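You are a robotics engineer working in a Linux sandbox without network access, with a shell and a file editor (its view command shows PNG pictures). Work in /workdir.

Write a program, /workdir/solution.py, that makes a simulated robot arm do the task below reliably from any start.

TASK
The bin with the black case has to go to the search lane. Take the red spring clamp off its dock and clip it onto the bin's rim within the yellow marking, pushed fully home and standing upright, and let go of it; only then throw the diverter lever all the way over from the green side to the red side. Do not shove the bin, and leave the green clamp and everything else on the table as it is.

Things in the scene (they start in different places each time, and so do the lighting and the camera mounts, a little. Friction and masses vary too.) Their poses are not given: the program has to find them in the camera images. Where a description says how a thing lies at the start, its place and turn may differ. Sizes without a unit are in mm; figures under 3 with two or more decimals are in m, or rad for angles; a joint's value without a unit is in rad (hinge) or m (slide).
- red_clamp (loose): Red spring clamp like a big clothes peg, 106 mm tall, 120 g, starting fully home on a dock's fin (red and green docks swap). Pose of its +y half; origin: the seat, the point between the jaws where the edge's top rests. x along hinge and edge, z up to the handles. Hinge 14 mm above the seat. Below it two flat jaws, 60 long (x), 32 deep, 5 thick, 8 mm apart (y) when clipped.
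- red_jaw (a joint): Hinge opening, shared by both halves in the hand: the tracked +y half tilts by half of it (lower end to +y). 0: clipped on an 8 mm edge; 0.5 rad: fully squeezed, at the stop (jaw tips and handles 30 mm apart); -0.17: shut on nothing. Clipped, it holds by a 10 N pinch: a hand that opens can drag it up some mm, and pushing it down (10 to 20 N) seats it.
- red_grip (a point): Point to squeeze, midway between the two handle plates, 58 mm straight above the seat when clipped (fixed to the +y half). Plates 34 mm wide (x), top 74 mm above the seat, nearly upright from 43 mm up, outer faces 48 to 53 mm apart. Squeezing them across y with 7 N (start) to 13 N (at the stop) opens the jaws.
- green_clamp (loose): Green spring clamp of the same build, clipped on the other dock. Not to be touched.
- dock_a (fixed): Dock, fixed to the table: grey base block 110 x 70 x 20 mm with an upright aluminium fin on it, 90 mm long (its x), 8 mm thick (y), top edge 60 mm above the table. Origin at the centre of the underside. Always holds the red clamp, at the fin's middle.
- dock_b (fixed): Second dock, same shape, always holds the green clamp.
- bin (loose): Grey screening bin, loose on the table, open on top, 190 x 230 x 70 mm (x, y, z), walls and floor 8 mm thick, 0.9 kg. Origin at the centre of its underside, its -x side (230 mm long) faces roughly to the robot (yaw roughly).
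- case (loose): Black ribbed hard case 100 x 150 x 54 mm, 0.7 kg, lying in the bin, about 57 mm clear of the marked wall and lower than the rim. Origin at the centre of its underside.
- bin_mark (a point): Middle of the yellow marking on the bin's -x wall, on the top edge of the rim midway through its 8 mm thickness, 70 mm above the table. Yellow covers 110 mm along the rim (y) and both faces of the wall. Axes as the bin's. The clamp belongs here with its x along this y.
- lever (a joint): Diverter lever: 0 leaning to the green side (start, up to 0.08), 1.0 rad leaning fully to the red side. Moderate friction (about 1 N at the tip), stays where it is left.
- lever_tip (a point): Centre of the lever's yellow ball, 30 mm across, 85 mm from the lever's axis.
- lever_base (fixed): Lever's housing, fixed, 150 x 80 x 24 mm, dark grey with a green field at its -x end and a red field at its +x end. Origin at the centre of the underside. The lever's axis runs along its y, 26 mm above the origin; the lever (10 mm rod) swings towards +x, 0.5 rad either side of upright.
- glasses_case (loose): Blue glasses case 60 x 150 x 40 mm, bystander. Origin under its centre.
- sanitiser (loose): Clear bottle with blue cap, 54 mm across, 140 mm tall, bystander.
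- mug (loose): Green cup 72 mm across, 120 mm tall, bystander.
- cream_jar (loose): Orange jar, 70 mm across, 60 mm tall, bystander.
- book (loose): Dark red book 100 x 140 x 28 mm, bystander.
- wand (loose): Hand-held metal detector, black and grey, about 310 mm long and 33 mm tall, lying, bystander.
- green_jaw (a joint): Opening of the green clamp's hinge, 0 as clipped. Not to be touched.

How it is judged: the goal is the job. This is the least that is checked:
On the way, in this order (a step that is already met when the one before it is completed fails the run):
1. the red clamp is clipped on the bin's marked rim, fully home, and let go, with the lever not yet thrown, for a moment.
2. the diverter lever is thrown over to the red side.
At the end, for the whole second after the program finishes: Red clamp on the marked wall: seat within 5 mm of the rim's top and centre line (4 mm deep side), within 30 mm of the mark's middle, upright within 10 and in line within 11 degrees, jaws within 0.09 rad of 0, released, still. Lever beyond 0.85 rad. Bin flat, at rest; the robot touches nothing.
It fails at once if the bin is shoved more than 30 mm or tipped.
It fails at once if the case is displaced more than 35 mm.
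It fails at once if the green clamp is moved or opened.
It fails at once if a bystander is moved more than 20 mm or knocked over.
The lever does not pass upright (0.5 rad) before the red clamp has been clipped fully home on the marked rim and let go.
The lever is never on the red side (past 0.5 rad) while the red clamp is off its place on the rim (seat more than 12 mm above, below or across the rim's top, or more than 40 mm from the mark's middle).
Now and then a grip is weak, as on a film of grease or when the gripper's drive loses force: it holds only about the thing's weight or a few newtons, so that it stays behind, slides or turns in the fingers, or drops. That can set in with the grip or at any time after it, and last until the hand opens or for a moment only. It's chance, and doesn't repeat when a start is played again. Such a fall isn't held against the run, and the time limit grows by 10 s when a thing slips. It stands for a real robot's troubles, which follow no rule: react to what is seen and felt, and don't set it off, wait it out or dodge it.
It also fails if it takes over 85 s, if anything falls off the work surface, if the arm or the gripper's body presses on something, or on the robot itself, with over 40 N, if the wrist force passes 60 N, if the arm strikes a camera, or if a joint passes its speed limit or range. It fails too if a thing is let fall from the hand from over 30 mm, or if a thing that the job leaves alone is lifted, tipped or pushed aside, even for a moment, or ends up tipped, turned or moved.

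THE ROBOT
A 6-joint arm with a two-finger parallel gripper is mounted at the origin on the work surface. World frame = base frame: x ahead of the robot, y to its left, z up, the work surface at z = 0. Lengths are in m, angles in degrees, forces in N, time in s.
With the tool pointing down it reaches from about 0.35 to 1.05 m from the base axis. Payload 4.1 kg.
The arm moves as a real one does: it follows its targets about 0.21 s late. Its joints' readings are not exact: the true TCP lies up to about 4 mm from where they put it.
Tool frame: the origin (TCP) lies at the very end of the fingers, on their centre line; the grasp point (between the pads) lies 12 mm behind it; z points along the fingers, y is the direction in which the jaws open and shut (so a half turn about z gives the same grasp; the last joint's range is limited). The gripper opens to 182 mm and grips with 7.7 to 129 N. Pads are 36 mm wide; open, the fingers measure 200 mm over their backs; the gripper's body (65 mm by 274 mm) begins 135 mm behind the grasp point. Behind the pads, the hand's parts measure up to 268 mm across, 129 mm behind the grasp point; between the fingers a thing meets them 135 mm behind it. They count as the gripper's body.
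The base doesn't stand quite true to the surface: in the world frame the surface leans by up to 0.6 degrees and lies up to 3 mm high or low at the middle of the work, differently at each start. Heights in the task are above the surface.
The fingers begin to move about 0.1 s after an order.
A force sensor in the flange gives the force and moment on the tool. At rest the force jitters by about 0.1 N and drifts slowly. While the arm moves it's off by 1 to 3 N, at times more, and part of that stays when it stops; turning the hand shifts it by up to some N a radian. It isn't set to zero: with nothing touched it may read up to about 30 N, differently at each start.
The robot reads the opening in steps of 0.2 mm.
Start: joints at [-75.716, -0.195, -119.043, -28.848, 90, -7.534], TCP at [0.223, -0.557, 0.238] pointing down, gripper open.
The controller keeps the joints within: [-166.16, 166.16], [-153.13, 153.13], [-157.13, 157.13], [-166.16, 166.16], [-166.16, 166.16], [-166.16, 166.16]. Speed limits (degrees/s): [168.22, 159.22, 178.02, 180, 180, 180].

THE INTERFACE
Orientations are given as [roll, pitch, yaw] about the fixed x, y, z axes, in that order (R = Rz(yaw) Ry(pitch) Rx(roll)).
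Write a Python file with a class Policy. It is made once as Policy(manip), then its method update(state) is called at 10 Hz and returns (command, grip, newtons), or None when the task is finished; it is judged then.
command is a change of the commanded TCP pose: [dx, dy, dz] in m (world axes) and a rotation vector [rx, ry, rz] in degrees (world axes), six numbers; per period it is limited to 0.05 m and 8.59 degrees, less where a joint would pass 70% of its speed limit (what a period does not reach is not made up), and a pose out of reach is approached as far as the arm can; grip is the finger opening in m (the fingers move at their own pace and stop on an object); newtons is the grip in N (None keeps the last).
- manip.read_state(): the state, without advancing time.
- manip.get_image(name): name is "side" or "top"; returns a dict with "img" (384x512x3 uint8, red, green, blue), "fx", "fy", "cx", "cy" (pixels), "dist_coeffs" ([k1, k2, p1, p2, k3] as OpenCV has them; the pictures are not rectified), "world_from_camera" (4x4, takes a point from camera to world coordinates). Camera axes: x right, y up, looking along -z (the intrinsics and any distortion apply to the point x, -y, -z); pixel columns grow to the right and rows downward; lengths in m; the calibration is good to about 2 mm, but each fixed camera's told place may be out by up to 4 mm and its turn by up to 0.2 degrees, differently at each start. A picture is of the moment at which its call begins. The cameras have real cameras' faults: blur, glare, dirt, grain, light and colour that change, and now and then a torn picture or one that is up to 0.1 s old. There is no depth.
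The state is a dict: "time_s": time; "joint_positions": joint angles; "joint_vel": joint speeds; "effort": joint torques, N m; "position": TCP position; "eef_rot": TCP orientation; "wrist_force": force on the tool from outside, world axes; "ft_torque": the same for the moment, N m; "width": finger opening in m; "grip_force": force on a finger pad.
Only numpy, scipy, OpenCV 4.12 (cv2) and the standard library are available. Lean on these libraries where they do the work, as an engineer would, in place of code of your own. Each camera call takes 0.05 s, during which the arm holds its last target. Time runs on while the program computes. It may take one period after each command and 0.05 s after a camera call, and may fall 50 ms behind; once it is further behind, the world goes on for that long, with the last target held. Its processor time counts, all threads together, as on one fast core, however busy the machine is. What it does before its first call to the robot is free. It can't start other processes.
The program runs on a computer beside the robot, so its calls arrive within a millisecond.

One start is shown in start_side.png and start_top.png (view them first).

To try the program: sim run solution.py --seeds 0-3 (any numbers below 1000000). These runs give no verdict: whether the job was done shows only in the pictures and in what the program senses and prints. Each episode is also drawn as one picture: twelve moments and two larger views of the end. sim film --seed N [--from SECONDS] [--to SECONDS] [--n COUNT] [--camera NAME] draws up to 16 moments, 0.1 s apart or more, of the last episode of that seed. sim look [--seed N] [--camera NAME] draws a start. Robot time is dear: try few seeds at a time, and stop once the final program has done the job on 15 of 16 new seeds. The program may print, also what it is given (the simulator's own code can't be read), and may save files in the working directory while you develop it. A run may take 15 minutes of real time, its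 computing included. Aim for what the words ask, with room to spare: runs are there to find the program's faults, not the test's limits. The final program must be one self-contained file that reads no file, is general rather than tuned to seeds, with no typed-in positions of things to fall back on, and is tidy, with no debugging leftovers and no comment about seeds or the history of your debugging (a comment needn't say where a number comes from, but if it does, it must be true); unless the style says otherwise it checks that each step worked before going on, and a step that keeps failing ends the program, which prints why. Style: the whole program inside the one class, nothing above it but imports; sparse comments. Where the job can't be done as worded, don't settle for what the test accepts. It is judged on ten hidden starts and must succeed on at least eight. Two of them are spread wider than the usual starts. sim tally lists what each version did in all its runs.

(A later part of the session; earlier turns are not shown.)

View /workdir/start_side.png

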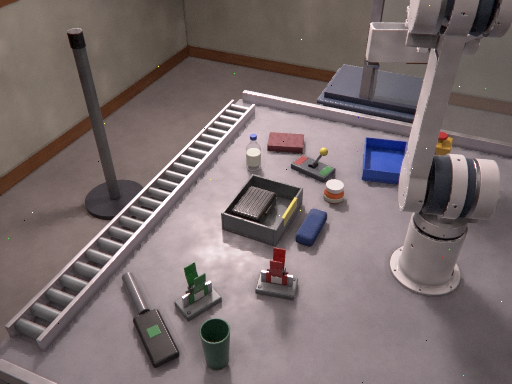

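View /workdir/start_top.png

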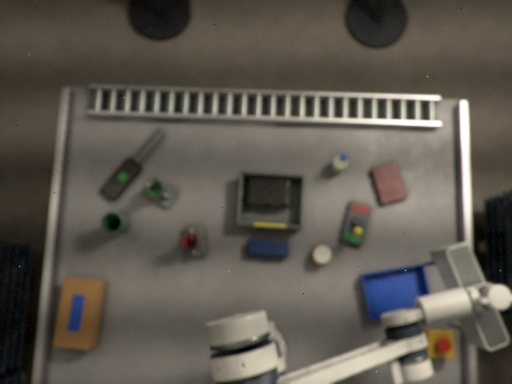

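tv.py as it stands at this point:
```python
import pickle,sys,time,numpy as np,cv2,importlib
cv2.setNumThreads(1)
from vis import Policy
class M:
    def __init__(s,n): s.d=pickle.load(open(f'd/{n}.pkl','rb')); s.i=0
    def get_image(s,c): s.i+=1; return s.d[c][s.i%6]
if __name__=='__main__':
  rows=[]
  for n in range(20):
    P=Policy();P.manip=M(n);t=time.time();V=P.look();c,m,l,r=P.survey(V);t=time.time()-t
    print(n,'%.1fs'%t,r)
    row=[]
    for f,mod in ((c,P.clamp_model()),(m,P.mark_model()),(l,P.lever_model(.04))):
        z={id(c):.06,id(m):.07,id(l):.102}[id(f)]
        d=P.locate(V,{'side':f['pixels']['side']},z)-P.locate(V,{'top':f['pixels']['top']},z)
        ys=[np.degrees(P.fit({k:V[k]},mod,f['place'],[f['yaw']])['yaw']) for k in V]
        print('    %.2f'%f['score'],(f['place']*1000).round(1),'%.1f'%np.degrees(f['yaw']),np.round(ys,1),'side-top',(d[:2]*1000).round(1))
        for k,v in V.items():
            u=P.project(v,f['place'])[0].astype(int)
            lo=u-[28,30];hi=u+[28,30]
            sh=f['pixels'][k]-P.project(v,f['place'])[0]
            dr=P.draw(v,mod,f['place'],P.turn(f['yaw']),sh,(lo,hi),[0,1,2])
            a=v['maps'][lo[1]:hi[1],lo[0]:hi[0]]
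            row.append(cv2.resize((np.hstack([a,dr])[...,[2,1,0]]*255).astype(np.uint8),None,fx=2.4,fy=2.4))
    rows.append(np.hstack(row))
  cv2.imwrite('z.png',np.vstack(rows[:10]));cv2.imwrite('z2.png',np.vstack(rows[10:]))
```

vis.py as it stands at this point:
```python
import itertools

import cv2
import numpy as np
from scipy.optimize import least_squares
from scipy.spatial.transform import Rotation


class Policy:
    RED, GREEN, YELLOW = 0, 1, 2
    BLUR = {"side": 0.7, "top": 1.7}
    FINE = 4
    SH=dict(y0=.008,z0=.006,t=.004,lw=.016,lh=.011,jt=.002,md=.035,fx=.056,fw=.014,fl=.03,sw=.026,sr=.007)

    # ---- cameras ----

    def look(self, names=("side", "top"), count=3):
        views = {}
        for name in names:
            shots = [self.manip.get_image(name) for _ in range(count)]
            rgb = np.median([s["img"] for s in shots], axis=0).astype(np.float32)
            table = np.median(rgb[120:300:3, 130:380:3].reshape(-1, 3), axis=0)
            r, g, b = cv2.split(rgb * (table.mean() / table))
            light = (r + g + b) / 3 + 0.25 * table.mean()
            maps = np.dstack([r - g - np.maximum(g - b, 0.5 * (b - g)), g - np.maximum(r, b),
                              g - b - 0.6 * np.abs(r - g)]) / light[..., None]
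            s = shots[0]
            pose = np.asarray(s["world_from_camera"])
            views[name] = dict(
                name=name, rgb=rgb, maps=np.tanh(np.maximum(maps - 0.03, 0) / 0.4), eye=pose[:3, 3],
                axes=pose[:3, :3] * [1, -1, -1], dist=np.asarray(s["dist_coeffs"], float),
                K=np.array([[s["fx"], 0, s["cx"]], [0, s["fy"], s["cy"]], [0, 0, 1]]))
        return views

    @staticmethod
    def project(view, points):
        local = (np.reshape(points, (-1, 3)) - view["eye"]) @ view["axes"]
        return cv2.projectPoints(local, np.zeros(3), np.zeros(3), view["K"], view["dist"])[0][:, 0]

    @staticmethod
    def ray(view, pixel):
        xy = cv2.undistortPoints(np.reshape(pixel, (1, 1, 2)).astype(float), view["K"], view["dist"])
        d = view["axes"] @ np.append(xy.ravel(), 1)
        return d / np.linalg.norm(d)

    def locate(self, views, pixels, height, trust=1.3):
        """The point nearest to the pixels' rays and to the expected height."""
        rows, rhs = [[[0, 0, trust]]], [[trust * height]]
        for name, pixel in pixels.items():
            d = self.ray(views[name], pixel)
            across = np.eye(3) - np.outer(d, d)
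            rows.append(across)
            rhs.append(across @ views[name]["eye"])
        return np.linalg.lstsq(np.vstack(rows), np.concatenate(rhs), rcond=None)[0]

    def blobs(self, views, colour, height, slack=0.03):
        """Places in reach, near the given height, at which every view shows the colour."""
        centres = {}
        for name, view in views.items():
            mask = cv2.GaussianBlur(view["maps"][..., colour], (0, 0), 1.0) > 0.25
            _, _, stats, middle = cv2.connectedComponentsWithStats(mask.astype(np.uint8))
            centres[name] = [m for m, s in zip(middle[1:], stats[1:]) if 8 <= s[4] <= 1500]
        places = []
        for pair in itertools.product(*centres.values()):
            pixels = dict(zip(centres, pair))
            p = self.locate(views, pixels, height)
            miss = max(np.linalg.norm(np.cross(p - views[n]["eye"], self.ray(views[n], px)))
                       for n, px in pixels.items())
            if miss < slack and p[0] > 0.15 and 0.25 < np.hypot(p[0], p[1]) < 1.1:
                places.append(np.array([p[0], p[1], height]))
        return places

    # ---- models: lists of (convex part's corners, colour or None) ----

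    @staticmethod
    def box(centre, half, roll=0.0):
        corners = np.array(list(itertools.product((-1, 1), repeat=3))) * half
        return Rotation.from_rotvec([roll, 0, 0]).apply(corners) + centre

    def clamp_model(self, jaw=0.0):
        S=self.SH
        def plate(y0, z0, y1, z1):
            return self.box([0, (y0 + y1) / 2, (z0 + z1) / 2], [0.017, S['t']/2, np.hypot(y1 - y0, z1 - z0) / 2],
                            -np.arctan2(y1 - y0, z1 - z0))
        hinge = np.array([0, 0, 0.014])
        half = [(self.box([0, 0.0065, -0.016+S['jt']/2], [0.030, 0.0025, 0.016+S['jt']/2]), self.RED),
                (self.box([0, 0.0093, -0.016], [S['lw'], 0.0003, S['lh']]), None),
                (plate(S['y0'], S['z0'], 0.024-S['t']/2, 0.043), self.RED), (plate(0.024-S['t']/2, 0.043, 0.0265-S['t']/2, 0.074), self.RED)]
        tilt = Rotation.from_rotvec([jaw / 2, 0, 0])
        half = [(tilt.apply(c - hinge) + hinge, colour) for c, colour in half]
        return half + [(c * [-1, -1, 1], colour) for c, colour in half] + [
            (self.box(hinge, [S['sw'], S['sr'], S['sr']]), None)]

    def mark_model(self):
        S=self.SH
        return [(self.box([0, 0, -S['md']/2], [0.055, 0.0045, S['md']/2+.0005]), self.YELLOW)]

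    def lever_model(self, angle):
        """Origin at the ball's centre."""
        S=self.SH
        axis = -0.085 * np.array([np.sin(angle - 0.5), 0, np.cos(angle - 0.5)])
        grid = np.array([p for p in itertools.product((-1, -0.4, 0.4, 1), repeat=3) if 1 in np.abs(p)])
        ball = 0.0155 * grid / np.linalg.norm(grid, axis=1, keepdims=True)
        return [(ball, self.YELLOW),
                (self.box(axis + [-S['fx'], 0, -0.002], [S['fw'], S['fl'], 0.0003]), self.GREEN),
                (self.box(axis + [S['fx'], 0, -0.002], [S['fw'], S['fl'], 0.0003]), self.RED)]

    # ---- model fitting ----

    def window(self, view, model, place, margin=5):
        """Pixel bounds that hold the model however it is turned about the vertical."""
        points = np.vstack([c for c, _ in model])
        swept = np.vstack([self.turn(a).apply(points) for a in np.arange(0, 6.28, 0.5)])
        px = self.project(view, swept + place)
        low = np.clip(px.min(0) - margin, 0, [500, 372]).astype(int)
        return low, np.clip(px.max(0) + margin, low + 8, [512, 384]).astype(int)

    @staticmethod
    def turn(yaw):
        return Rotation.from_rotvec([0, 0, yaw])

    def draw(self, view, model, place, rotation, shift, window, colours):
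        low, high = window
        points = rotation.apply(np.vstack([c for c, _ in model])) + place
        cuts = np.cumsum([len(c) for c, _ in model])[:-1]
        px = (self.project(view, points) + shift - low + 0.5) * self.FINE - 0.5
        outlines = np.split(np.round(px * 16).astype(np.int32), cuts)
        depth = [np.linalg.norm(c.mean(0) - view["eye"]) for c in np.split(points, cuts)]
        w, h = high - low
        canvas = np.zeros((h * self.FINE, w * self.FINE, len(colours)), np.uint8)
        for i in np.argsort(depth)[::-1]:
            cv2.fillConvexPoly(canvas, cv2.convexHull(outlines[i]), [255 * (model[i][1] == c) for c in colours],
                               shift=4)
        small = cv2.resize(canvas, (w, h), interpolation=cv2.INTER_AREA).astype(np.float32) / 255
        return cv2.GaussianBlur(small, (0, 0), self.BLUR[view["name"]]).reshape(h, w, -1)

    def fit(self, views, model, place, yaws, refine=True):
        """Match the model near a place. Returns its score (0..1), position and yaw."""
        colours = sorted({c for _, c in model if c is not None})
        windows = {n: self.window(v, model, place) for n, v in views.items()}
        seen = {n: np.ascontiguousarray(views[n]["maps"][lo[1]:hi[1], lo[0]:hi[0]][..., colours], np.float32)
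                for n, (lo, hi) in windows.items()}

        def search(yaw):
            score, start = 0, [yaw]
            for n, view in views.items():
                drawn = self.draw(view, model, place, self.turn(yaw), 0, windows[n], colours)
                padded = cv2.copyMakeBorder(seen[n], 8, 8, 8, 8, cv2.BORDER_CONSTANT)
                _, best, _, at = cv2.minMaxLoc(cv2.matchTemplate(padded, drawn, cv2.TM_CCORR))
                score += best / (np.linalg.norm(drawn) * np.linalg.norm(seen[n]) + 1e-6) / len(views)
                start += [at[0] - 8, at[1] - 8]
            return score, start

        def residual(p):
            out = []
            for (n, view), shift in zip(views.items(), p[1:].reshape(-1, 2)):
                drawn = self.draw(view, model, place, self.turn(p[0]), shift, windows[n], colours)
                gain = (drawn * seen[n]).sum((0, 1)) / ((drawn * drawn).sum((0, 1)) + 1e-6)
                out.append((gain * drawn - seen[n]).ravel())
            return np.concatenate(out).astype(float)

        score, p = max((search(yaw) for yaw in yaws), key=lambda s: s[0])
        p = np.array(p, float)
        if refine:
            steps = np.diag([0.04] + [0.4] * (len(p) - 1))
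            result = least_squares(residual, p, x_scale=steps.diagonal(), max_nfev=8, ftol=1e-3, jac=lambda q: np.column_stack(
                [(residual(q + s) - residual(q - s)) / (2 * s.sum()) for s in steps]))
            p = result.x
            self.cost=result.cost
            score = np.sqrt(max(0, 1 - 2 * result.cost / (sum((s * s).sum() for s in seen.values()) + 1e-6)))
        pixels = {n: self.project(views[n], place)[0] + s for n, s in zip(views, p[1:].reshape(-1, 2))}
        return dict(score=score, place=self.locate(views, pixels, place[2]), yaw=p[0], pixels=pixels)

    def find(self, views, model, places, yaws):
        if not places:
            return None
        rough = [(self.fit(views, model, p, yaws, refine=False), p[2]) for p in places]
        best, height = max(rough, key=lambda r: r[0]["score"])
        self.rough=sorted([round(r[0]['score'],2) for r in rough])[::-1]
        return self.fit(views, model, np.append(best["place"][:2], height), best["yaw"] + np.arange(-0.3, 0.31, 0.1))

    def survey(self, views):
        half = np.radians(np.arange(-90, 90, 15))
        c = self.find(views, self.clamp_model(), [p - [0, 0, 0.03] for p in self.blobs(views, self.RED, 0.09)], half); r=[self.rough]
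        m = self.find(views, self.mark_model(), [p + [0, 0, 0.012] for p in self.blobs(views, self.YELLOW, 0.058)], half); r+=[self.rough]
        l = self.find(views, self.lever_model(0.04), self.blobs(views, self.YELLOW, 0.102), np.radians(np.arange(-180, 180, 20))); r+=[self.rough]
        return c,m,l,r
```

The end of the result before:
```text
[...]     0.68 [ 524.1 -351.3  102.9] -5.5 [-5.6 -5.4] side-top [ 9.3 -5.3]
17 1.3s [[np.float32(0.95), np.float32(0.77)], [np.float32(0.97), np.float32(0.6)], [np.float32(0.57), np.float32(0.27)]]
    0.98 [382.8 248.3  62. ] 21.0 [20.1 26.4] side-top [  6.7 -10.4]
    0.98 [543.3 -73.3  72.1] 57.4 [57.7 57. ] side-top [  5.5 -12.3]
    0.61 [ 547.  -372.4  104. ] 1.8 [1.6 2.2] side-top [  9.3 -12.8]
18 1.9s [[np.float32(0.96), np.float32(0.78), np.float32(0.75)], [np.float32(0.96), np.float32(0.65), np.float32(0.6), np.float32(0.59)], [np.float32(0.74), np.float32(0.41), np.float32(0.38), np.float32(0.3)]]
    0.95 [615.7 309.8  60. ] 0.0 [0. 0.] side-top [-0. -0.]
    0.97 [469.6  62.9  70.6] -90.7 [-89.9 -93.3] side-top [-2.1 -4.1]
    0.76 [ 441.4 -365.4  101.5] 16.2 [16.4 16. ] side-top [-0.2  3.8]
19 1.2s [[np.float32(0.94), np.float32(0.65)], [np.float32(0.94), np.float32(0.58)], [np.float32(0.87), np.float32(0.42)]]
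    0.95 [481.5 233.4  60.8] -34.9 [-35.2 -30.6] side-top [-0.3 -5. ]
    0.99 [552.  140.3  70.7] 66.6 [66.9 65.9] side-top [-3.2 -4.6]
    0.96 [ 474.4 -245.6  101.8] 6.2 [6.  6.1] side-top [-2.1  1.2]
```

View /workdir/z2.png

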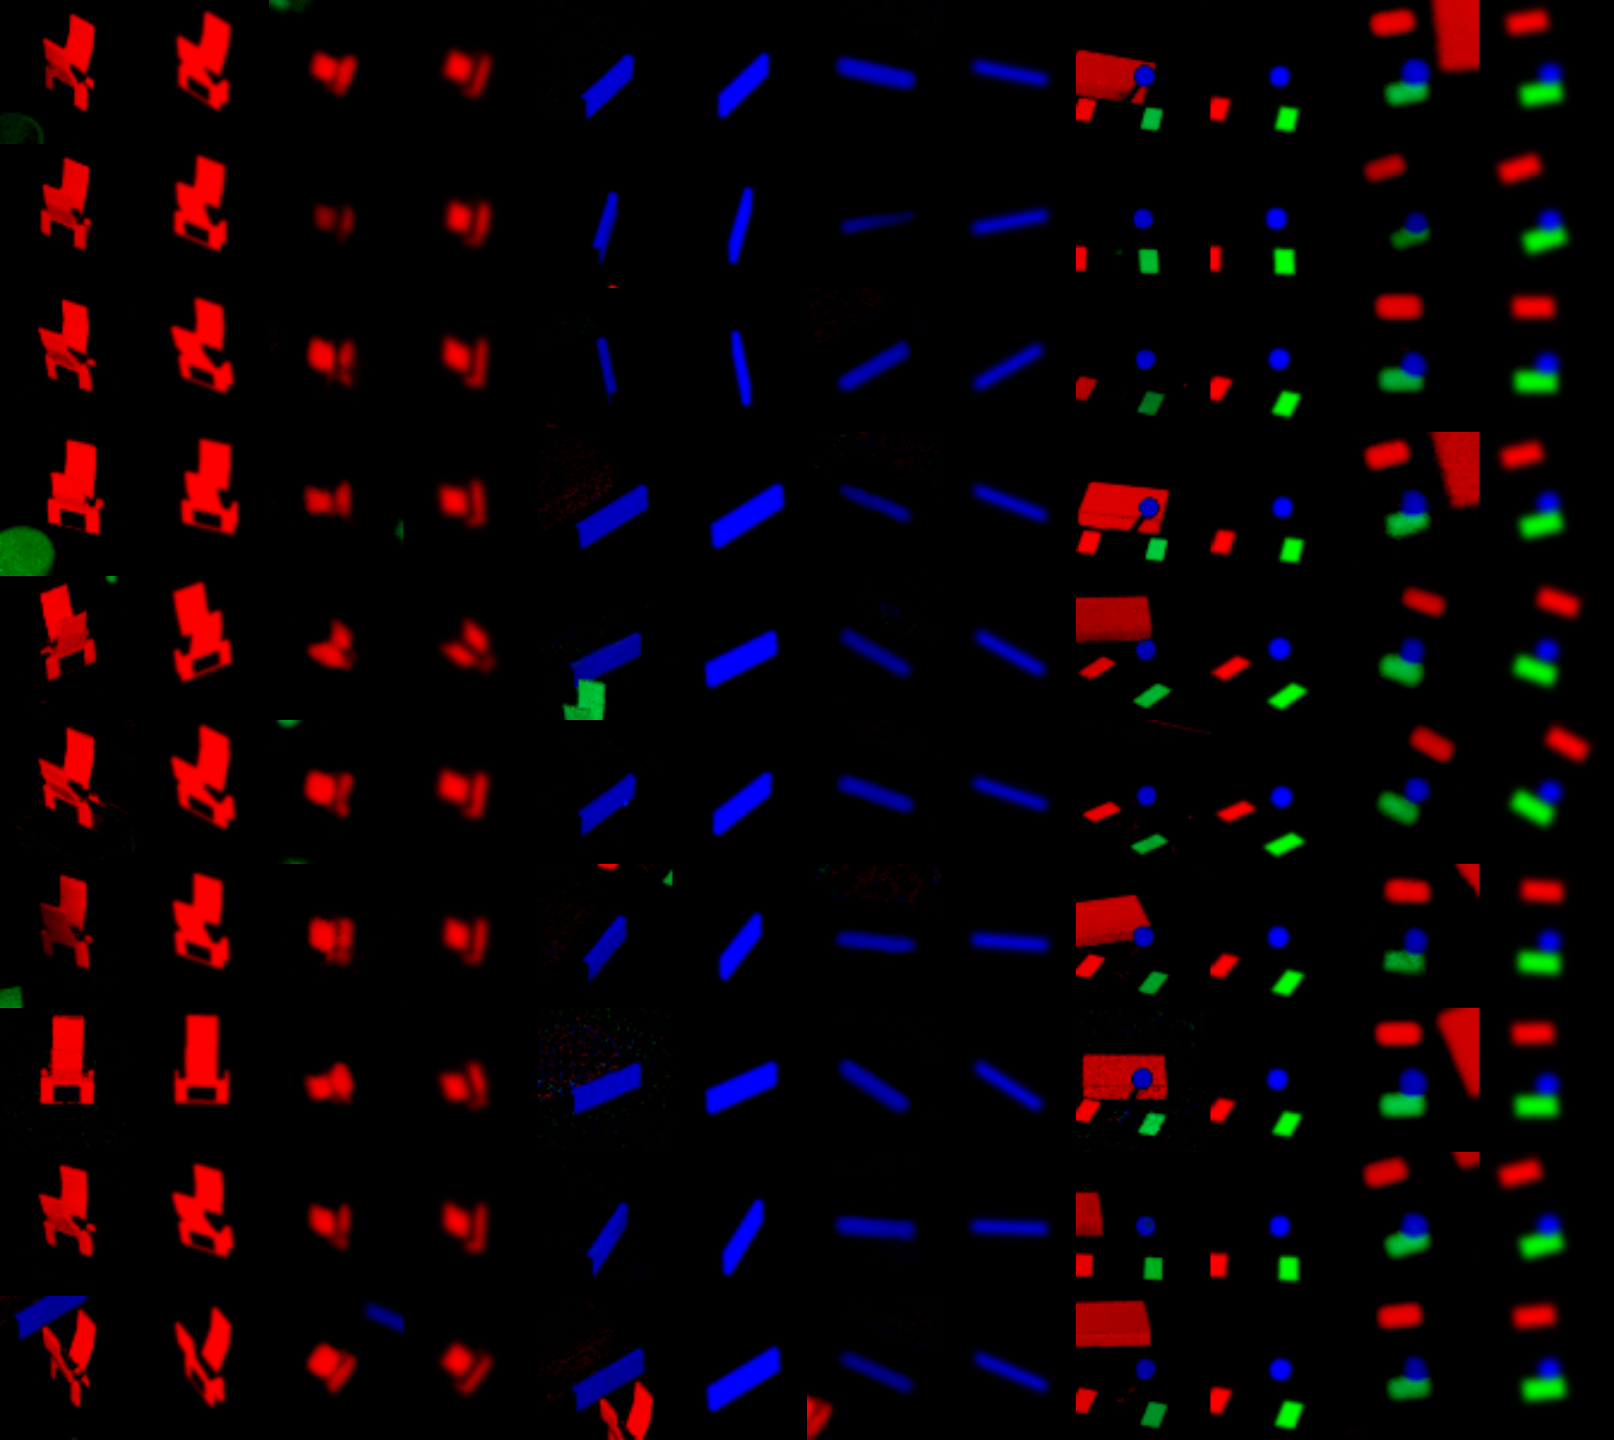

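```bash
cd /workdir; python3 - <<'E'
s=open('vis.py').read()
a=s.index('            result = least_squares');b=s.index('            self.cost')
s=s[:a]+'''            result = least_squares(lambda q: residual(p + q @ steps), np.zeros(len(p)), max_nfev=8, ftol=1e-3, jac=lambda q: np.column_stack(
                [(residual(p + q @ steps + s) - residual(p + q @ steps - s)) / 2 for s in steps]))
            p = p + result.x @ steps
'''+s[b:]
open('vis.py','w').write(s)
E
cat > sh.py <<'E'
from tv import *
P=Policy();D=[]
for n in (0,2,3,6,7,12,14,15,17,19,8,1):
    P.manip=M(n);V=P.look();D.append((V,P.survey(V)))
def cost(i,cam='side'):
    mod=[P.clamp_model,P.mark_model,lambda:P.lever_model(.04)][i]();t=0
    for V,F in D:
        P.fit({cam:V[cam]},mod,F[i]['place'],[F[i]['yaw']]);t+=P.cost
    return t
for i,keys in ((0,['lw','lh','y0','z0','t','jt','sw','sr']),(1,['md']),(2,['fx','fw','fl'])):
    best=cost(i);print(i,best)
    for step in (.002,.001):
      for k in keys:
        for sg in (1,-1):
            moved=False
            while True:
                P.SH[k]+=sg*step;c=cost(i)
                if c<best and P.SH[k]>0: best=c;moved=True
                else: P.SH[k]-=sg*step;break
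            if moved:break
    print(best,{k:round(P.SH[k],4) for k in keys})
for cam,bs in (('side',(.4,.55,.7,.9)),('top',(1.4,1.7,2,2.3))):
  for b in bs:
    P.BLUR[cam]=b;print(cam,b,cost(0,cam),cost(1,cam))
E
OMP_NUM_THREADS=1 OPENBLAS_NUM_THREADS=1 python3 sh.py
```

```text
0 179.80815933995908
141.8407811639934 {'lw': 0.015, 'lh': 0.014, 'y0': 0.008, 'z0': 0.011, 't': 0.003, 'jt': 0.002, 'sw': 0.023, 'sr': 0.005}
1 39.784348706713956
39.36001976222994 {'md': 0.034}
2 459.25908796297466
446.23791179243074 {'fx': 0.054, 'fw': 0.014, 'fl': 0.029}
side 0.4 140.9317750799287 44.618710079010114
side 0.55 135.99604797415412 40.44808496437151
side 0.7 141.8407811639934 39.36001976222994
side 0.9 155.30662648660885 40.121045257464914
top 1.4 62.021044226881045 32.97784486823817
top 1.7 52.60471281284503 22.835688701028243
top 2 49.598171342942194 17.888878139160532
top 2.3 52.251540033515894 17.995052334738265
```

```bash
cd /workdir; sed -i 's/SH=dict.*/SH=dict(y0=.008,z0=.011,t=.003,lw=.015,lh=.014,jt=.002,md=.034,fx=.054,fw=.014,fl=.029,sw=.023,sr=.005)/; s/BLUR = .*/BLUR = {"side": 0.6, "top": 2.0}/' vis.py
cat > e1.txt <<'E'

    def __init__(s,m):
        s.manip=m; s.g=s.job(); s.opening=0.08; s.N=30; s.log=False; s.f0=np.zeros(3); s.rec=[]
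    def update(s,st):
        s.st=st
        if s.log: print('%.1f'%st['time_s'],(st['position']*1000).round(1),(s.R.inv().apply(st['wrist_force']-s.f0)).round(1),'w%.1f g%.1f'%(st['width']*1000,st['grip_force']))
        c=next(s.g,None)
        return None if c is None else (c,s.opening,s.N)
    def go(s,p,R=None):
        R=s.R if R is None else R
        c=np.r_[p-s.p,np.degrees((R*s.R.inv()).as_rotvec())]; s.p=np.array(p);s.R=R
        yield c
    def wait(s,n):
        for i in range(n): yield np.zeros(6)
    def move(s,p,R=None,v=.35):
        R=s.R if R is None else R
        p0,R0=s.p.copy(),s.R; rv=(R*R0.inv()).as_rotvec()
        n=int(np.ceil(10*max(1.5*np.linalg.norm(p-p0)/v,1.5*np.linalg.norm(rv)/1.2,.4)))
        for i in range(1,n+1):
            u=i/n;u=u*u*(3-2*u)
            yield from s.go(p0+u*(p-p0),Rotation.from_rotvec(u*rv)*R0)
        yield from s.wait(5)
        print('moved',s.st['time_s'],((s.st['position']-s.p)*1000).round(1),s.st['joint_positions'].round(1))
    def snap(s,tag):
        s.rec.append((tag,s.st,{c:[s.manip.get_image(c) for i in range(3)] for c in ('side','top')}))
    def down(s,yaw): return Rotation.from_euler('xyz',[np.pi,0,yaw])
    def push(s,F,dist,v):
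        z=s.p[2]
        while z-s.p[2]<dist and s.st['wrist_force'][2]-s.f0[2]<F: yield from s.go(s.p-[0,0,v/10])
        yield from s.wait(4)
    def job(s):
        import pickle
        s.p=s.st['position'].copy(); s.R=Rotation.from_euler('xyz',s.st['eef_rot'],degrees=True)
        V=s.look();c,m,l,r=s.survey(V);print(c,m,l)
        yield from s.wait(1)
        yield from s.move(np.r_[c['place'][:2],.2],s.down(c['yaw']),.5)
        s.snap('above')
        yield from s.move(c['place']+[0,0,.037],v=.15)
        s.snap('around');s.f0=s.st['wrist_force'].copy();s.log=True
        for w in np.arange(.064,.02,-.002):
            s.opening=w; yield from s.wait(1)
        s.opening=0;yield from s.wait(5)
        s.snap('grip')
        yield from s.push(5,.008,.005)
        yield from s.move(s.p+[0,0,.05],v=.06)
        s.log=False
        yield from s.move(np.r_[s.p[:2],.235])
        s.snap('lift')
        yaw=m['yaw']%np.pi
        if abs(yaw-np.pi-c['yaw'])<abs(yaw-c['yaw']): yaw-=np.pi
        yield from s.move(np.r_[m['place'][:2],.235],s.down(yaw))
        yield from s.move(m['place']+[0,0,.037+.045],v=.15)
        s.snap('hover');s.f0=s.st['wrist_force'].copy();s.log=True
        yield from s.move(s.p-[0,0,.03],v=.03)
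        yield from s.push(4,.03,.01)
        s.snap('seat')
        for w in np.arange(.03,.066,.002):
            s.opening=w; yield from s.wait(1)
        yield from s.wait(3);s.log=False
        s.snap('rel')
        yield from s.move(s.p+[0,0,.055],v=.1)
        s.opening=.042;yield from s.wait(5);s.f0=s.st['wrist_force'].copy();s.log=True
        yield from s.push(8,.03,.01)
        s.log=False
        yield from s.move(np.r_[s.p[:2],.2]);s.opening=.055
        yield from s.move(np.r_[l['place'][:2],.2],s.down(l['yaw']+np.sign(yaw)*np.pi/2))
        s.snap('done')
        yield from s.move(l['place']-[0,0,.01],v=.15);s.f0=s.st['wrist_force'].copy();s.log=True
        u=np.array([np.cos(l['yaw']),np.sin(l['yaw']),0])
        yield from s.move(s.p+u*.08,v=.08)
        for i in range(25):
            if (s.st['wrist_force']-s.f0)@u<-6:break
            yield from s.go(s.p+u*.001)
        yield from s.move(s.p-u*.01);s.log=False
        yield from s.move(np.r_[s.p[:2],.25]);s.snap('end')
        pickle.dump(s.rec,open('rec.pkl','wb'))
E
cat vis.py e1.txt > e1.py; sim run e1.py --seeds 0
```

```text
seed 0: ran (39.13 s, 0.23 s of it while the program computed)
  peaks (forces smoothed over 0.04 s; joint_speed as a share of its limit): {'wrist_N': 53.67, 'joint_speed': 0.57}
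  printed:
    {'score': np.float64(0.9764292496390407), 'place': array([0.32881551, 0.30298991, 0.06020691]), 'yaw': np.float64(-0.1822936638730145), 'pixels': {'side': array([281.79665837, 294.19276815]), 'top': array([176.90510117, 258.30214282])}} {'score': np.float64(0.9814994960925694), 'place': array([ 0.52575738, -0.02058047,  0.06959697]), 'yaw': np.float64(1.3302933280624423), 'pixels': {'side': array([262.57385204, 199.67662174]), 'top': array([269.90043613, 200.92996218])}} {'score': np.float64(0.9753976232214873), 'place': array([ 0.40097036, -0.41573978,  0.10133201]), 'yaw': np.float64(0.09401102584950727), 'pixels': {'side': array([336.39614061, 138.79924574]), 'top': array([386.3333912 , 235.07742709])}}
    moved 3.825 [-0.5 -1.   0.7] [  32.4  -19.7 -140.3  -30.8   90.    42.9]
    moved 5.725 [ 0.8 -0.2  1.7] [  32.5   -4.4 -148.3  -54.1   89.9   43. ]
    6.1 [329.1 302.5  98. ] [-0.2 -0.4  0.3] w80.0 g0.0
    6.2 [329.1 302.4  98. ] [-0.3 -0.3  0.5] w67.8 g0.0
    6.3 [329.  302.4  98. ] [-0.2 -0.2  0.3] w62.6 g0.0
    6.4 [329.  302.4  98. ] [-0.2 -0.4  0.5] w60.2 g0.0
    6.5 [329.  302.4  97.9] [-0.2 -0.4  0.4] w58.3 g0.0
    6.6 [329.1 302.3  98. ] [-0.8  4.4 -5.5] w56.4 g2.5
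    6.7 [329.1 302.3  98. ] [-0.1  4.8 -6.1] w54.3 g2.7
    6.8 [329.1 302.3  98. ] [ 0.   4.3 -5. ] w52.4 g2.5
    6.9 [329.1 302.3  98. ] [-0.5  4.3 -5.2] w50.2 g2.5
    7.0 [329.3 302.5  98.2] [ -2.4   4.8 -11.4] w48.6 g9.5
    7.1 [329.8 302.7  98.5] [ -4.1   8.5 -23.7] w46.6 g15.2
    7.2 [330.4 302.8  99. ] [ -6.4   9.9 -35.3] w44.7 g19.9
    7.3 [331.  303.   99.4] [ -6.7  11.5 -45.7] w42.8 g22.9
    7.4 [331.4 303.2  99.8] [ -6.4  11.2 -49.4] w40.9 g27.2
    7.5 [331.6 303.5 100.1] [ -7.6   6.6 -52.5] w39.0 g29.4
    7.6 [331.8 303.9 100.3] [ -9.   -3.4 -48.7] w36.9 g27.7
    7.7 [331.9 304.4 100.5] [ -7.7  -6.4 -48.3] w35.0 g27.9
    7.8 [332.  304.7 100.7] [ -8.8  -8.1 -51.6] w33.3 g30.0
    7.9 [332.  304.7 100.7] [ -8.8  -8.  -51.7] w33.3 g30.0
    8.0 [332.  304.7 100.7] [ -8.7  -7.9 -51.7] w33.3 g30.0
    8.1 [332.  304.7 100.7] [ -8.8  -8.  -51.6] w33.3 g30.0
    8.2 [332.  304.7 100.7] [ -8.7  -7.9 -51.8] w33.3 g30.0
    8.3 [332.  304.7 100.7] [ -8.7  -7.8 -51.6] w33.3 g30.0
    8.4 [332.  304.7 100.7] [ -8.7  -8.  -51.6] w33.3 g30.0
    8.5 [332.  304.7 100.7] [ -8.9  -7.9 -51.7] w33.3 g30.0
    8.6 [332.  304.7 100.7] [ -8.7  -7.9 -51.7] w33.3 g30.0
    8.7 [332.  304.7 100.7] [ -8.7  -8.  -51.7] w33.3 g30.0
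    9.1 [332.  304.7 100.7] [ -8.8  -8.1 -51.9] w33.3 g30.0
    9.2 [332.  304.7 100.7] [ -8.8  -7.8 -51.6] w33.3 g30.0
    9.3 [332.  304.7 100.7] [ -8.9  -8.  -51.7] w33.3 g30.0
    9.4 [332.  304.7 100.7] [ -8.8  -8.  -51.7] w33.3 g30.0
    9.5 [332.  304.7 100.7] [ -8.7  -7.9 -51.7] w33.3 g30.0
    9.6 [332.  304.7 100.7] [ -8.8  -8.1 -51.9] w33.3 g30.0
    9.7 [332.  304.6 101.1] [ -8.1  -4.5 -41.2] w32.1 g30.1
    9.8 [330.4 303.3 101.3] [  3.2  -1.3 -23.4] w31.4 g30.1
    9.9 [327.2 301.5 101.6] [  3.6 -13.4  -0.4] w31.2 g29.9
    10.0 [325.6 300.6 104.1] [ -0.4 -15.1   4.4] w31.2 g30.0
    10.1 [325.3 300.2 108.5] [ 0.1 -9.7  3.2] w31.2 g30.0
    10.2 [324.8 299.9 113.3] [-0.8 -4.5  2.4] w31.2 g30.0
    10.3 [324.5 299.5 118.7] [-0.5 -0.1  2.3] w31.2 g30.0
    10.4 [325.9 300.5 126.2] [-0.2 -0.3  1.8] w31.2 g30.0
    10.5 [327.8 301.7 133.9] [-0.5  0.1  1.4] w31.2 g30.0
    10.6 [328.7 302.2 139.7] [-0.1  0.   1.4] w31.2 g30.0
    10.7 [328.9 302.4 143.6] [-0.4  0.   1.5] w31.2 g30.0
    10.8 [329.1 302.5 146.1] [-0.5  0.2  1.6] w31.2 g30.0
    10.9 [329.  302.4 147.2] [-0.5 -0.2  2.1] w31.2 g30.0
    11.0 [328.9 302.4 147.5] [-0.5 -0.3  2.1] w31.2 g30.0
    11.1 [328.8 302.3 147.5] [-0.4 -0.2  2.3] w31.2 g30.0
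    11.2 [328.9 302.3 147.6] [-0.4 -0.2  2.2] w31.2 g30.0
    moved 11.225 [ 0.  -0.7  0.4] [  32.5  -12.9 -144.9  -42.    89.9   43. ]
    moved 12.125 [-0.4 -0.9 -1.2] [  32.5  -22.5 -136.9  -24.3   89.9   43. ]
    moved 14.825 [-0.6  0.7  1. ] [ -10.8  -10.2 -128.3  -28.1   90.   -87.1]
    moved 16.225 [ 0.7 -0.6  1.7] [ -10.9   -1.8 -134.9  -43.2   90.1  -87.2]
    16.6 [525.9 -21.1 152.4] [-0.  -0.1  0. ] w31.2 g30.0
    16.7 [526.  -21.1 152.3] [ 0.1 -0.1  0.2] w31.2 g30.0
    16.8 [526.  -21.1 151.8] [-0.   0.1 -0.1] w31.2 g30.0
    16.9 [526.  -21.1 150.8] [-0.3  0.4  0. ] w31.2 g30.0
    17.0 [526.  -21.1 149.1] [-0.3 -0.2 -0.6] w31.2 g30.0
    17.1 [525.9 -21.1 146.9] [-0.2 -0.1 -0.6] w31.2 g30.0
    17.2 [525.9 -21.1 144.4] [-0.5  0.1  0.1] w31.2 g30.0
    17.3 [525.9 -21.1 141.7] [-0.3 -0.3  0.2] w31.2 g30.0
    17.4 [525.8 -21.1 138.8] [-0.3 -1.3 -0.3] w31.2 g30.0
    17.5 [525.6 -21.  135.7] [ 0.2 -2.8 -0.6] w31.2 g30.0
    17.6 [525.4 -21.  132.6] [ 0.4 -4.7 -1.5] w31.2 g30.0
    17.7 [525.3 -21.  129.8] [ 0.3 -5.2 -1.9] w31.2 g30.0
    17.8 [525.5 -21.  127.5] [ 0.2 -4.8 -2.3] w31.2 g30.0
    17.9 [525.6 -21.1 125.6] [ 0.2 -4.7 -2.2] w31.2 g30.0
    18.0 [525.7 -21.1 124. ] [ 0.  -4.5 -2.4] w31.2 g30.0
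    18.1 [525.7 -21.1 123. ] [ 0.2 -4.7 -2.2] w31.2 g30.0
    18.2 [525.8 -21.1 122.5] [-0.4 -4.9 -2.1] w31.2 g30.0
    18.3 [525.9 -21.1 122.5] [-0.5 -4.8 -2.3] w31.2 g30.0
    18.4 [525.9 -21.1 122.5] [-0.5 -5.  -2.5] w31.2 g30.0
    18.5 [525.9 -21.1 122.5] [-0.6 -4.9 -2.7] w31.2 g30.0
    moved 18.525 [ 0.2 -0.5  0.9] [ -10.9    2.2 -136.7  -49.    90.1  -87.2]
    18.6 [525.9 -21.1 122.4] [-0.4 -5.1 -2.2] w31.2 g30.0
    18.7 [525.9 -21.1 122.1] [-0.1 -5.5 -2.3] w31.2 g30.0
    18.8 [526.  -21.1 121.4] [ 0.1 -4.9 -2.2] w31.2 g30.0
    18.9 [526.  -20.8 120.4] [-0.4 -4.5 -2.3] w31.2 g30.0
    19.0 [525.9 -20.7 119.3] [-0.3 -5.2 -2.3] w31.2 g30.0
    19.1 [525.9 -20.7 118.3] [-0.3 -4.8 -2.5] w31.2 g30.0
    19.2 [525.9 -20.7 117.4] [ 0.2 -4.8 -2.5] w31.2 g30.0
    19.3 [525.9 -20.7 116.4] [-0.  -5.  -1.9] w31.2 g30.0
    19.4 [525.9 -20.7 115.4] [ 0.  -4.9 -2. ] w31.2 g30.0
    19.5 [525.9 -20.7 114.4] [-0.1 -4.6 -2.2] w31.2 g30.0
    19.6 [525.9 -20.7 113.4] [ 0.4 -4.7 -2.4] w31.2 g30.0
    19.7 [525.9 -20.7 112.4] [ 0.  -4.9 -2.6] w31.2 g30.0
    19.8 [525.9 -20.7 111.4] [-0.2 -5.  -2.2] w31.2 g30.0
    19.9 [525.9 -20.7 110.4] [-0.2 -4.8 -2.5] w31.2 g30.0
    20.0 [526.4 -20.8 109.8] [ -0.9  -7.7 -12.1] w31.2 g30.0
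    20.1 [527.3 -21.  109.7] [ -1.1  -9.5 -18.2] w31.2 g30.0
    20.2 [527.9 -21.1 109.6] [ -1.2 -10.7 -21.9] w31.2 g30.0
    20.3 [528.2 -21.2 109.6] [ -1.2 -10.5 -22.4] w31.2 g30.0
    20.4 [528.3 -21.2 109.6] [ -1.5 -10.6 -22.1] w31.2 g30.0
    20.8 [528.3 -21.2 109.6] [ -1.5 -10.5 -22.3] w31.2 g30.0
    20.9 [528.3 -21.2 109.6] [ -1.2 -10.5 -22.2] w31.2 g30.0
    21.0 [528.2 -21.2 109.4] [  0.1  -9.4 -16.9] w32.4 g18.8
    21.1 [527.8 -21.1 109. ] [  0.3  -3.4 -11.7] w34.0 g17.4
    21.2 [527.5 -21.  108.6] [ 0.4 -0.  -4.4] w36.2 g15.1
    21.3 [527.1 -21.  108.1] [-0.1  0.4 -1.3] w38.1 g12.5
    21.4 [526.8 -20.9 107.8] [ 0.3  0.1 -0.1] w40.0 g9.5
    21.5 [526.7 -20.9 107.7] [ 0.3 -0.1  0.1] w41.9 g9.0
    21.6 [526.6 -20.9 107.7] [ 0.  -1.6  0.7] w44.0 g8.1
    21.7 [526.6 -20.9 107.7] [ 0.1 -1.3  0.5] w45.9 g7.3
    21.8 [526.7 -20.9 107.7] [ 0.2 -0.9  0.5] w47.8 g6.3
    21.9 [526.7 -20.9 107.7] [0.1 0.8 1.9] w49.7 g2.7
    22.0 [526.7 -20.9 107.8] [-0.1  1.7  0.9] w51.6 g0.9
    22.1 [526.6 -20.9 107.7] [-0.1  2.2 -0.5] w53.8 g1.0
    22.2 [526.3 -20.8 107.5] [ 0.1  2.3 -1.2] w55.7 g1.2
    22.3 [526.1 -20.8 107.3] [ 0.1  2.1 -0.5] w57.8 g1.0
    22.4 [525.9 -20.7 107.2] [0.2 1.7 0.4] w59.7 g0.8
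    22.5 [525.9 -20.7 107.2] [ 0.1  0.  -1. ] w61.6 g0.0
    22.6 [525.9 -20.7 107.2] [ 0.1  0.2 -1.1] w63.8 g0.0
    22.7 [525.9 -20.7 107.2] [ 0.1 -0.  -0.9] w64.0 g0.0
    22.8 [525.9 -20.7 107.2] [ 0.5 -0.1 -0.9] w64.0 g0.0
    moved 24.525 [-0.2 -0.6  0.1] [ -10.9   -2.9 -134.3  -41.3   90.1  -87.2]
    25.1 [525.8 -21.2 162.3] [-0.1 -0.  -0.1] w41.9 g0.0
    25.2 [525.8 -21.2 162.3] [ 0. -0.  0.] w41.9 g0.0
    25.3 [525.8 -21.2 162.3] [ 0.1 -0.1 -0.1] w41.9 g0.0
    25.4 [525.8 -21.2 162.3] [-0.  -0.2  0.2] w41.9 g0.0
    25.5 [527.2 -21.5 162.8] [-0.1  0.1 -0.4] w41.9 g0.0
    25.6 [528.2 -21.7 162. ] [-0.3 -0.  -0.4] w41.9 g0.0
    25.7 [529.  -21.8 161. ] [-0.2 -0.3 -0.7] w41.9 g0.0
    25.8 [528.4 -21.7 159. ] [-0.2 -0.  -0.5] w41.9 g0.0
    25.9 [527.  -21.5 156.6] [-0.2  0.2 -0.5] w41.9 g0.0
    26.0 [526.4 -21.3 154.9] [ 0.1 -0.  -0.8] w41.9 g0.0
    26.1 [526.2 -21.3 153.7] [-0.1  0.5 -0.7] w41.9 g0.0
    26.2 [526.1 -21.3 152.6] [-0.2  0.1 -0.5] w41.9 g0.0
    26.3 [526.  -21.3 151.5] [-0.3 -0.1 -0.4] w41.9 g0.0
    26.4 [525.9 -21.2 150.4] [-0.6  0.1 -0.5] w41.9 g0.0
    26.5 [525.9 -21.2 149.4] [ 0.1 -0.  -0.6] w41.9 g0.0
    26.6 [525.9 -21.2 148.4] [-0.5  0.1 -0.4] w41.9 g0.0
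    26.7 [525.9 -21.2 147.4] [-0.4  0.2 -3.2] w41.9 g1.7
    26.8 [526.6 -21.4 147.1] [-1.1 -2.  -8.6] w41.9 g4.0
    26.9 [527.1 -21.5 146.7] [ -0.5  -4.  -12.4] w41.9 g5.7
    27.0 [527.1 -21.5 146.1] [ -0.5  -3.9 -12.5] w41.9 g5.9
    27.1 [527.1 -21.5 145.8] [ -0.4  -3.9 -12.5] w41.9 g6.0
    27.2 [527.2 -21.5 145.7] [ -0.3  -4.4 -13.2] w41.9 g6.2
    moved 28.125 [-1.  -0.4 -1.9] [ -10.9   -6.9 -131.5  -34.5   90.1  -87.2]
    moved 30.425 [0.1 0.4 0.8] [-5.390e+01 -1.000e-01 -1.248e+02 -3.470e+01  9.010e+01 -1.493e+02]
    moved 32.325 [ 0.4 -0.9  1.6] [ -53.9   12.2 -131.   -53.2   90.1 -149.3]
    32.4 [ 401.3 -416.5   92.6] [0.1 0.3 0. ] w55.0 g0.0
    32.5 [ 401.2 -416.4   92.2] [-0.   0.2 -0.1] w55.0 g0.0
    32.6 [ 401.  -416.1   91.3] [-0.4  0.1 -0.3] w55.0 g0.0
    32.7 [ 400.6 -415.5   89.4] [ 0.2  0.5 -0.7] w55.0 g0.0
    32.8 [ 403.6 -415.7   89. ] [-0.1 -0.9  0.5] w55.0 g0.0
    32.9 [ 411.8 -416.8   91.1] [ 0.2 -0.3  0.3] w55.0 g0.6
    33.0 [ 420.2 -416.3   92.3] [-0.  -3.3 -2.5] w55.0 g1.5
    33.1 [ 428.4 -414.8   92.3] [ 0.2 -2.2 -1.5] w55.0 g1.1
    33.2 [ 436.5 -413.4   92.1] [-0.2 -1.1 -1. ] w55.0 g0.8
    33.3 [ 444.5 -412.3   92. ] [-0.2 -0.9 -0.9] w55.0 g0.7
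    33.4 [ 452.2 -411.4   92. ] [-0.3 -1.3 -1.2] w55.0 g0.6
    33.5 [ 459.5 -410.7   92. ] [ 0.  -1.4 -0.8] w55.0 g0.5
    33.6 [ 466.  -410.1   92. ] [ 0.2 -0.7  0.2] w55.0 g0.5
    33.7 [ 471.4 -409.5   91.9] [-0.2 -1.4  1.2] w55.0 g0.5
    33.8 [ 475.7 -408.9   91.7] [-0.4 -0.4  1.1] w55.0 g0.5
    33.9 [ 478.5 -408.7   91.8] [-0.2 -1.   1.2] w55.0 g0.6
    34.0 [ 479.8 -408.6   91.9] [-0.1 -1.4  1.5] w55.0 g0.6
    34.1 [ 480.3 -408.6   92. ] [ 0.2 -1.2  1.5] w55.0 g0.6
    34.2 [ 480.5 -408.6   92. ] [ 0.3 -1.2  1.5] w55.0 g0.5
    34.3 [ 480.5 -408.7   92. ] [ 0.7 -1.4  1.7] w55.0 g0.6
    moved 34.325 [-0.1 -0.4  0.7] [ -47.6   17.5 -123.5  -50.9   90.1 -143. ]
    34.4 [ 480.6 -408.7   92. ] [ 0.6 -1.2  1.6] w55.0 g0.6
    34.5 [ 481.  -408.7   92.1] [ 0.6 -1.3  1.1] w55.0 g0.6
    34.6 [ 481.9 -408.8   92.2] [ 0.5 -1.4  1.4] w55.0 g0.6
    34.7 [ 482.7 -408.7   92.1] [-0.7 -1.2  0.9] w55.0 g0.5
    34.8 [ 483.6 -408.5   92.1] [-0.4 -1.3  1.4] w55.0 g0.6
    34.9 [ 484.6 -408.4   92. ] [-0.5 -1.   1.7] w55.0 g0.6
    35.0 [ 485.6 -408.2   92. ] [-0.  -1.3  2.1] w55.0 g0.6
    35.1 [ 486.6 -408.1   92. ] [-0.2 -1.2  2.1] w55.0 g0.7
    35.2 [ 487.6 -408.    92. ] [-0.1 -1.5  1.9] w55.0 g0.7
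    35.3 [ 488.6 -407.9   92. ] [-0.1 -1.7  1.8] w55.0 g0.7
    35.4 [ 489.1 -407.9   91.8] [ -0.4 -10.6  -2.5] w55.0 g5.2
    35.5 [ 489.4 -408.    91.6] [  2.  -18.5  -8.9] w55.2 g9.2
    35.6 [ 489.5 -408.    91.6] [  2.6 -19.3 -10.1] w55.2 g9.6
    35.7 [ 489.5 -408.    91.6] [  2.8 -19.1  -9.9] w55.2 g9.6
    35.8 [ 489.5 -408.    91.6] [  2.8 -19.5  -9.8] w55.2 g9.6
    35.9 [ 489.3 -407.8   91.7] [ -2.  -14.7  -6.1] w55.2 g7.2
    36.0 [ 488.9 -407.3   91.9] [-8.5 -7.   0.9] w55.2 g3.5
    36.1 [ 488.8 -406.9   91.9] [-4.6 -3.4 -0.4] w55.0 g1.9
    36.2 [ 488.6 -406.6   91.8] [-2.2 -1.2 -0.7] w55.0 g0.9
    36.3 [ 487.4 -405.3   91.1] [0.4 1.  0.6] w55.0 g0.0
    moved 36.325 [ 5.8  2.8 -0.2] [ -46.9   17.9 -122.8  -50.5   90.1 -142.7]
    moved 37.525 [-0.2  0.8 -1.9] [ -47.4    3.2 -114.   -26.9   90.1 -142.9]
seed 0 drawn, picture: /workdir/pics/film_21_0.png
1 run
```

View /workdir/pics/film_21_0.png

```bash
cd /workdir; cp rec.pkl rec0.pkl; cat > sn.py <<'E'
import pickle,cv2,numpy as np,sys
from vis import Policy
R=pickle.load(open(sys.argv[1],'rb'));ims=[]
for tag,st,sh in R:
    class M:
        i=0
        def get_image(s,c): s.i+=1;return sh[c][s.i%3]
    P=Policy();P.manip=M();V=P.look();v=V['side']
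    u=P.project(v,st['position'])[0].astype(int)
    im=cv2.resize(cv2.getRectSubPix(v['rgb'].astype(np.uint8),(76,96),(float(u[0]),float(u[1])))[...,::-1],None,fx=4,fy=4,interpolation=cv2.INTER_CUBIC)
    cv2.putText(im,tag,(5,15),0,.6,(0,255,255));ims.append(im)
while len(ims)%5: ims.append(ims[0]*0)
cv2.imwrite('z.png',np.vstack([np.hstack(ims[i:i+5]) for i in range(0,len(ims),5)]))
E
python3 sn.py rec0.pkl
```

View /workdir/z.png

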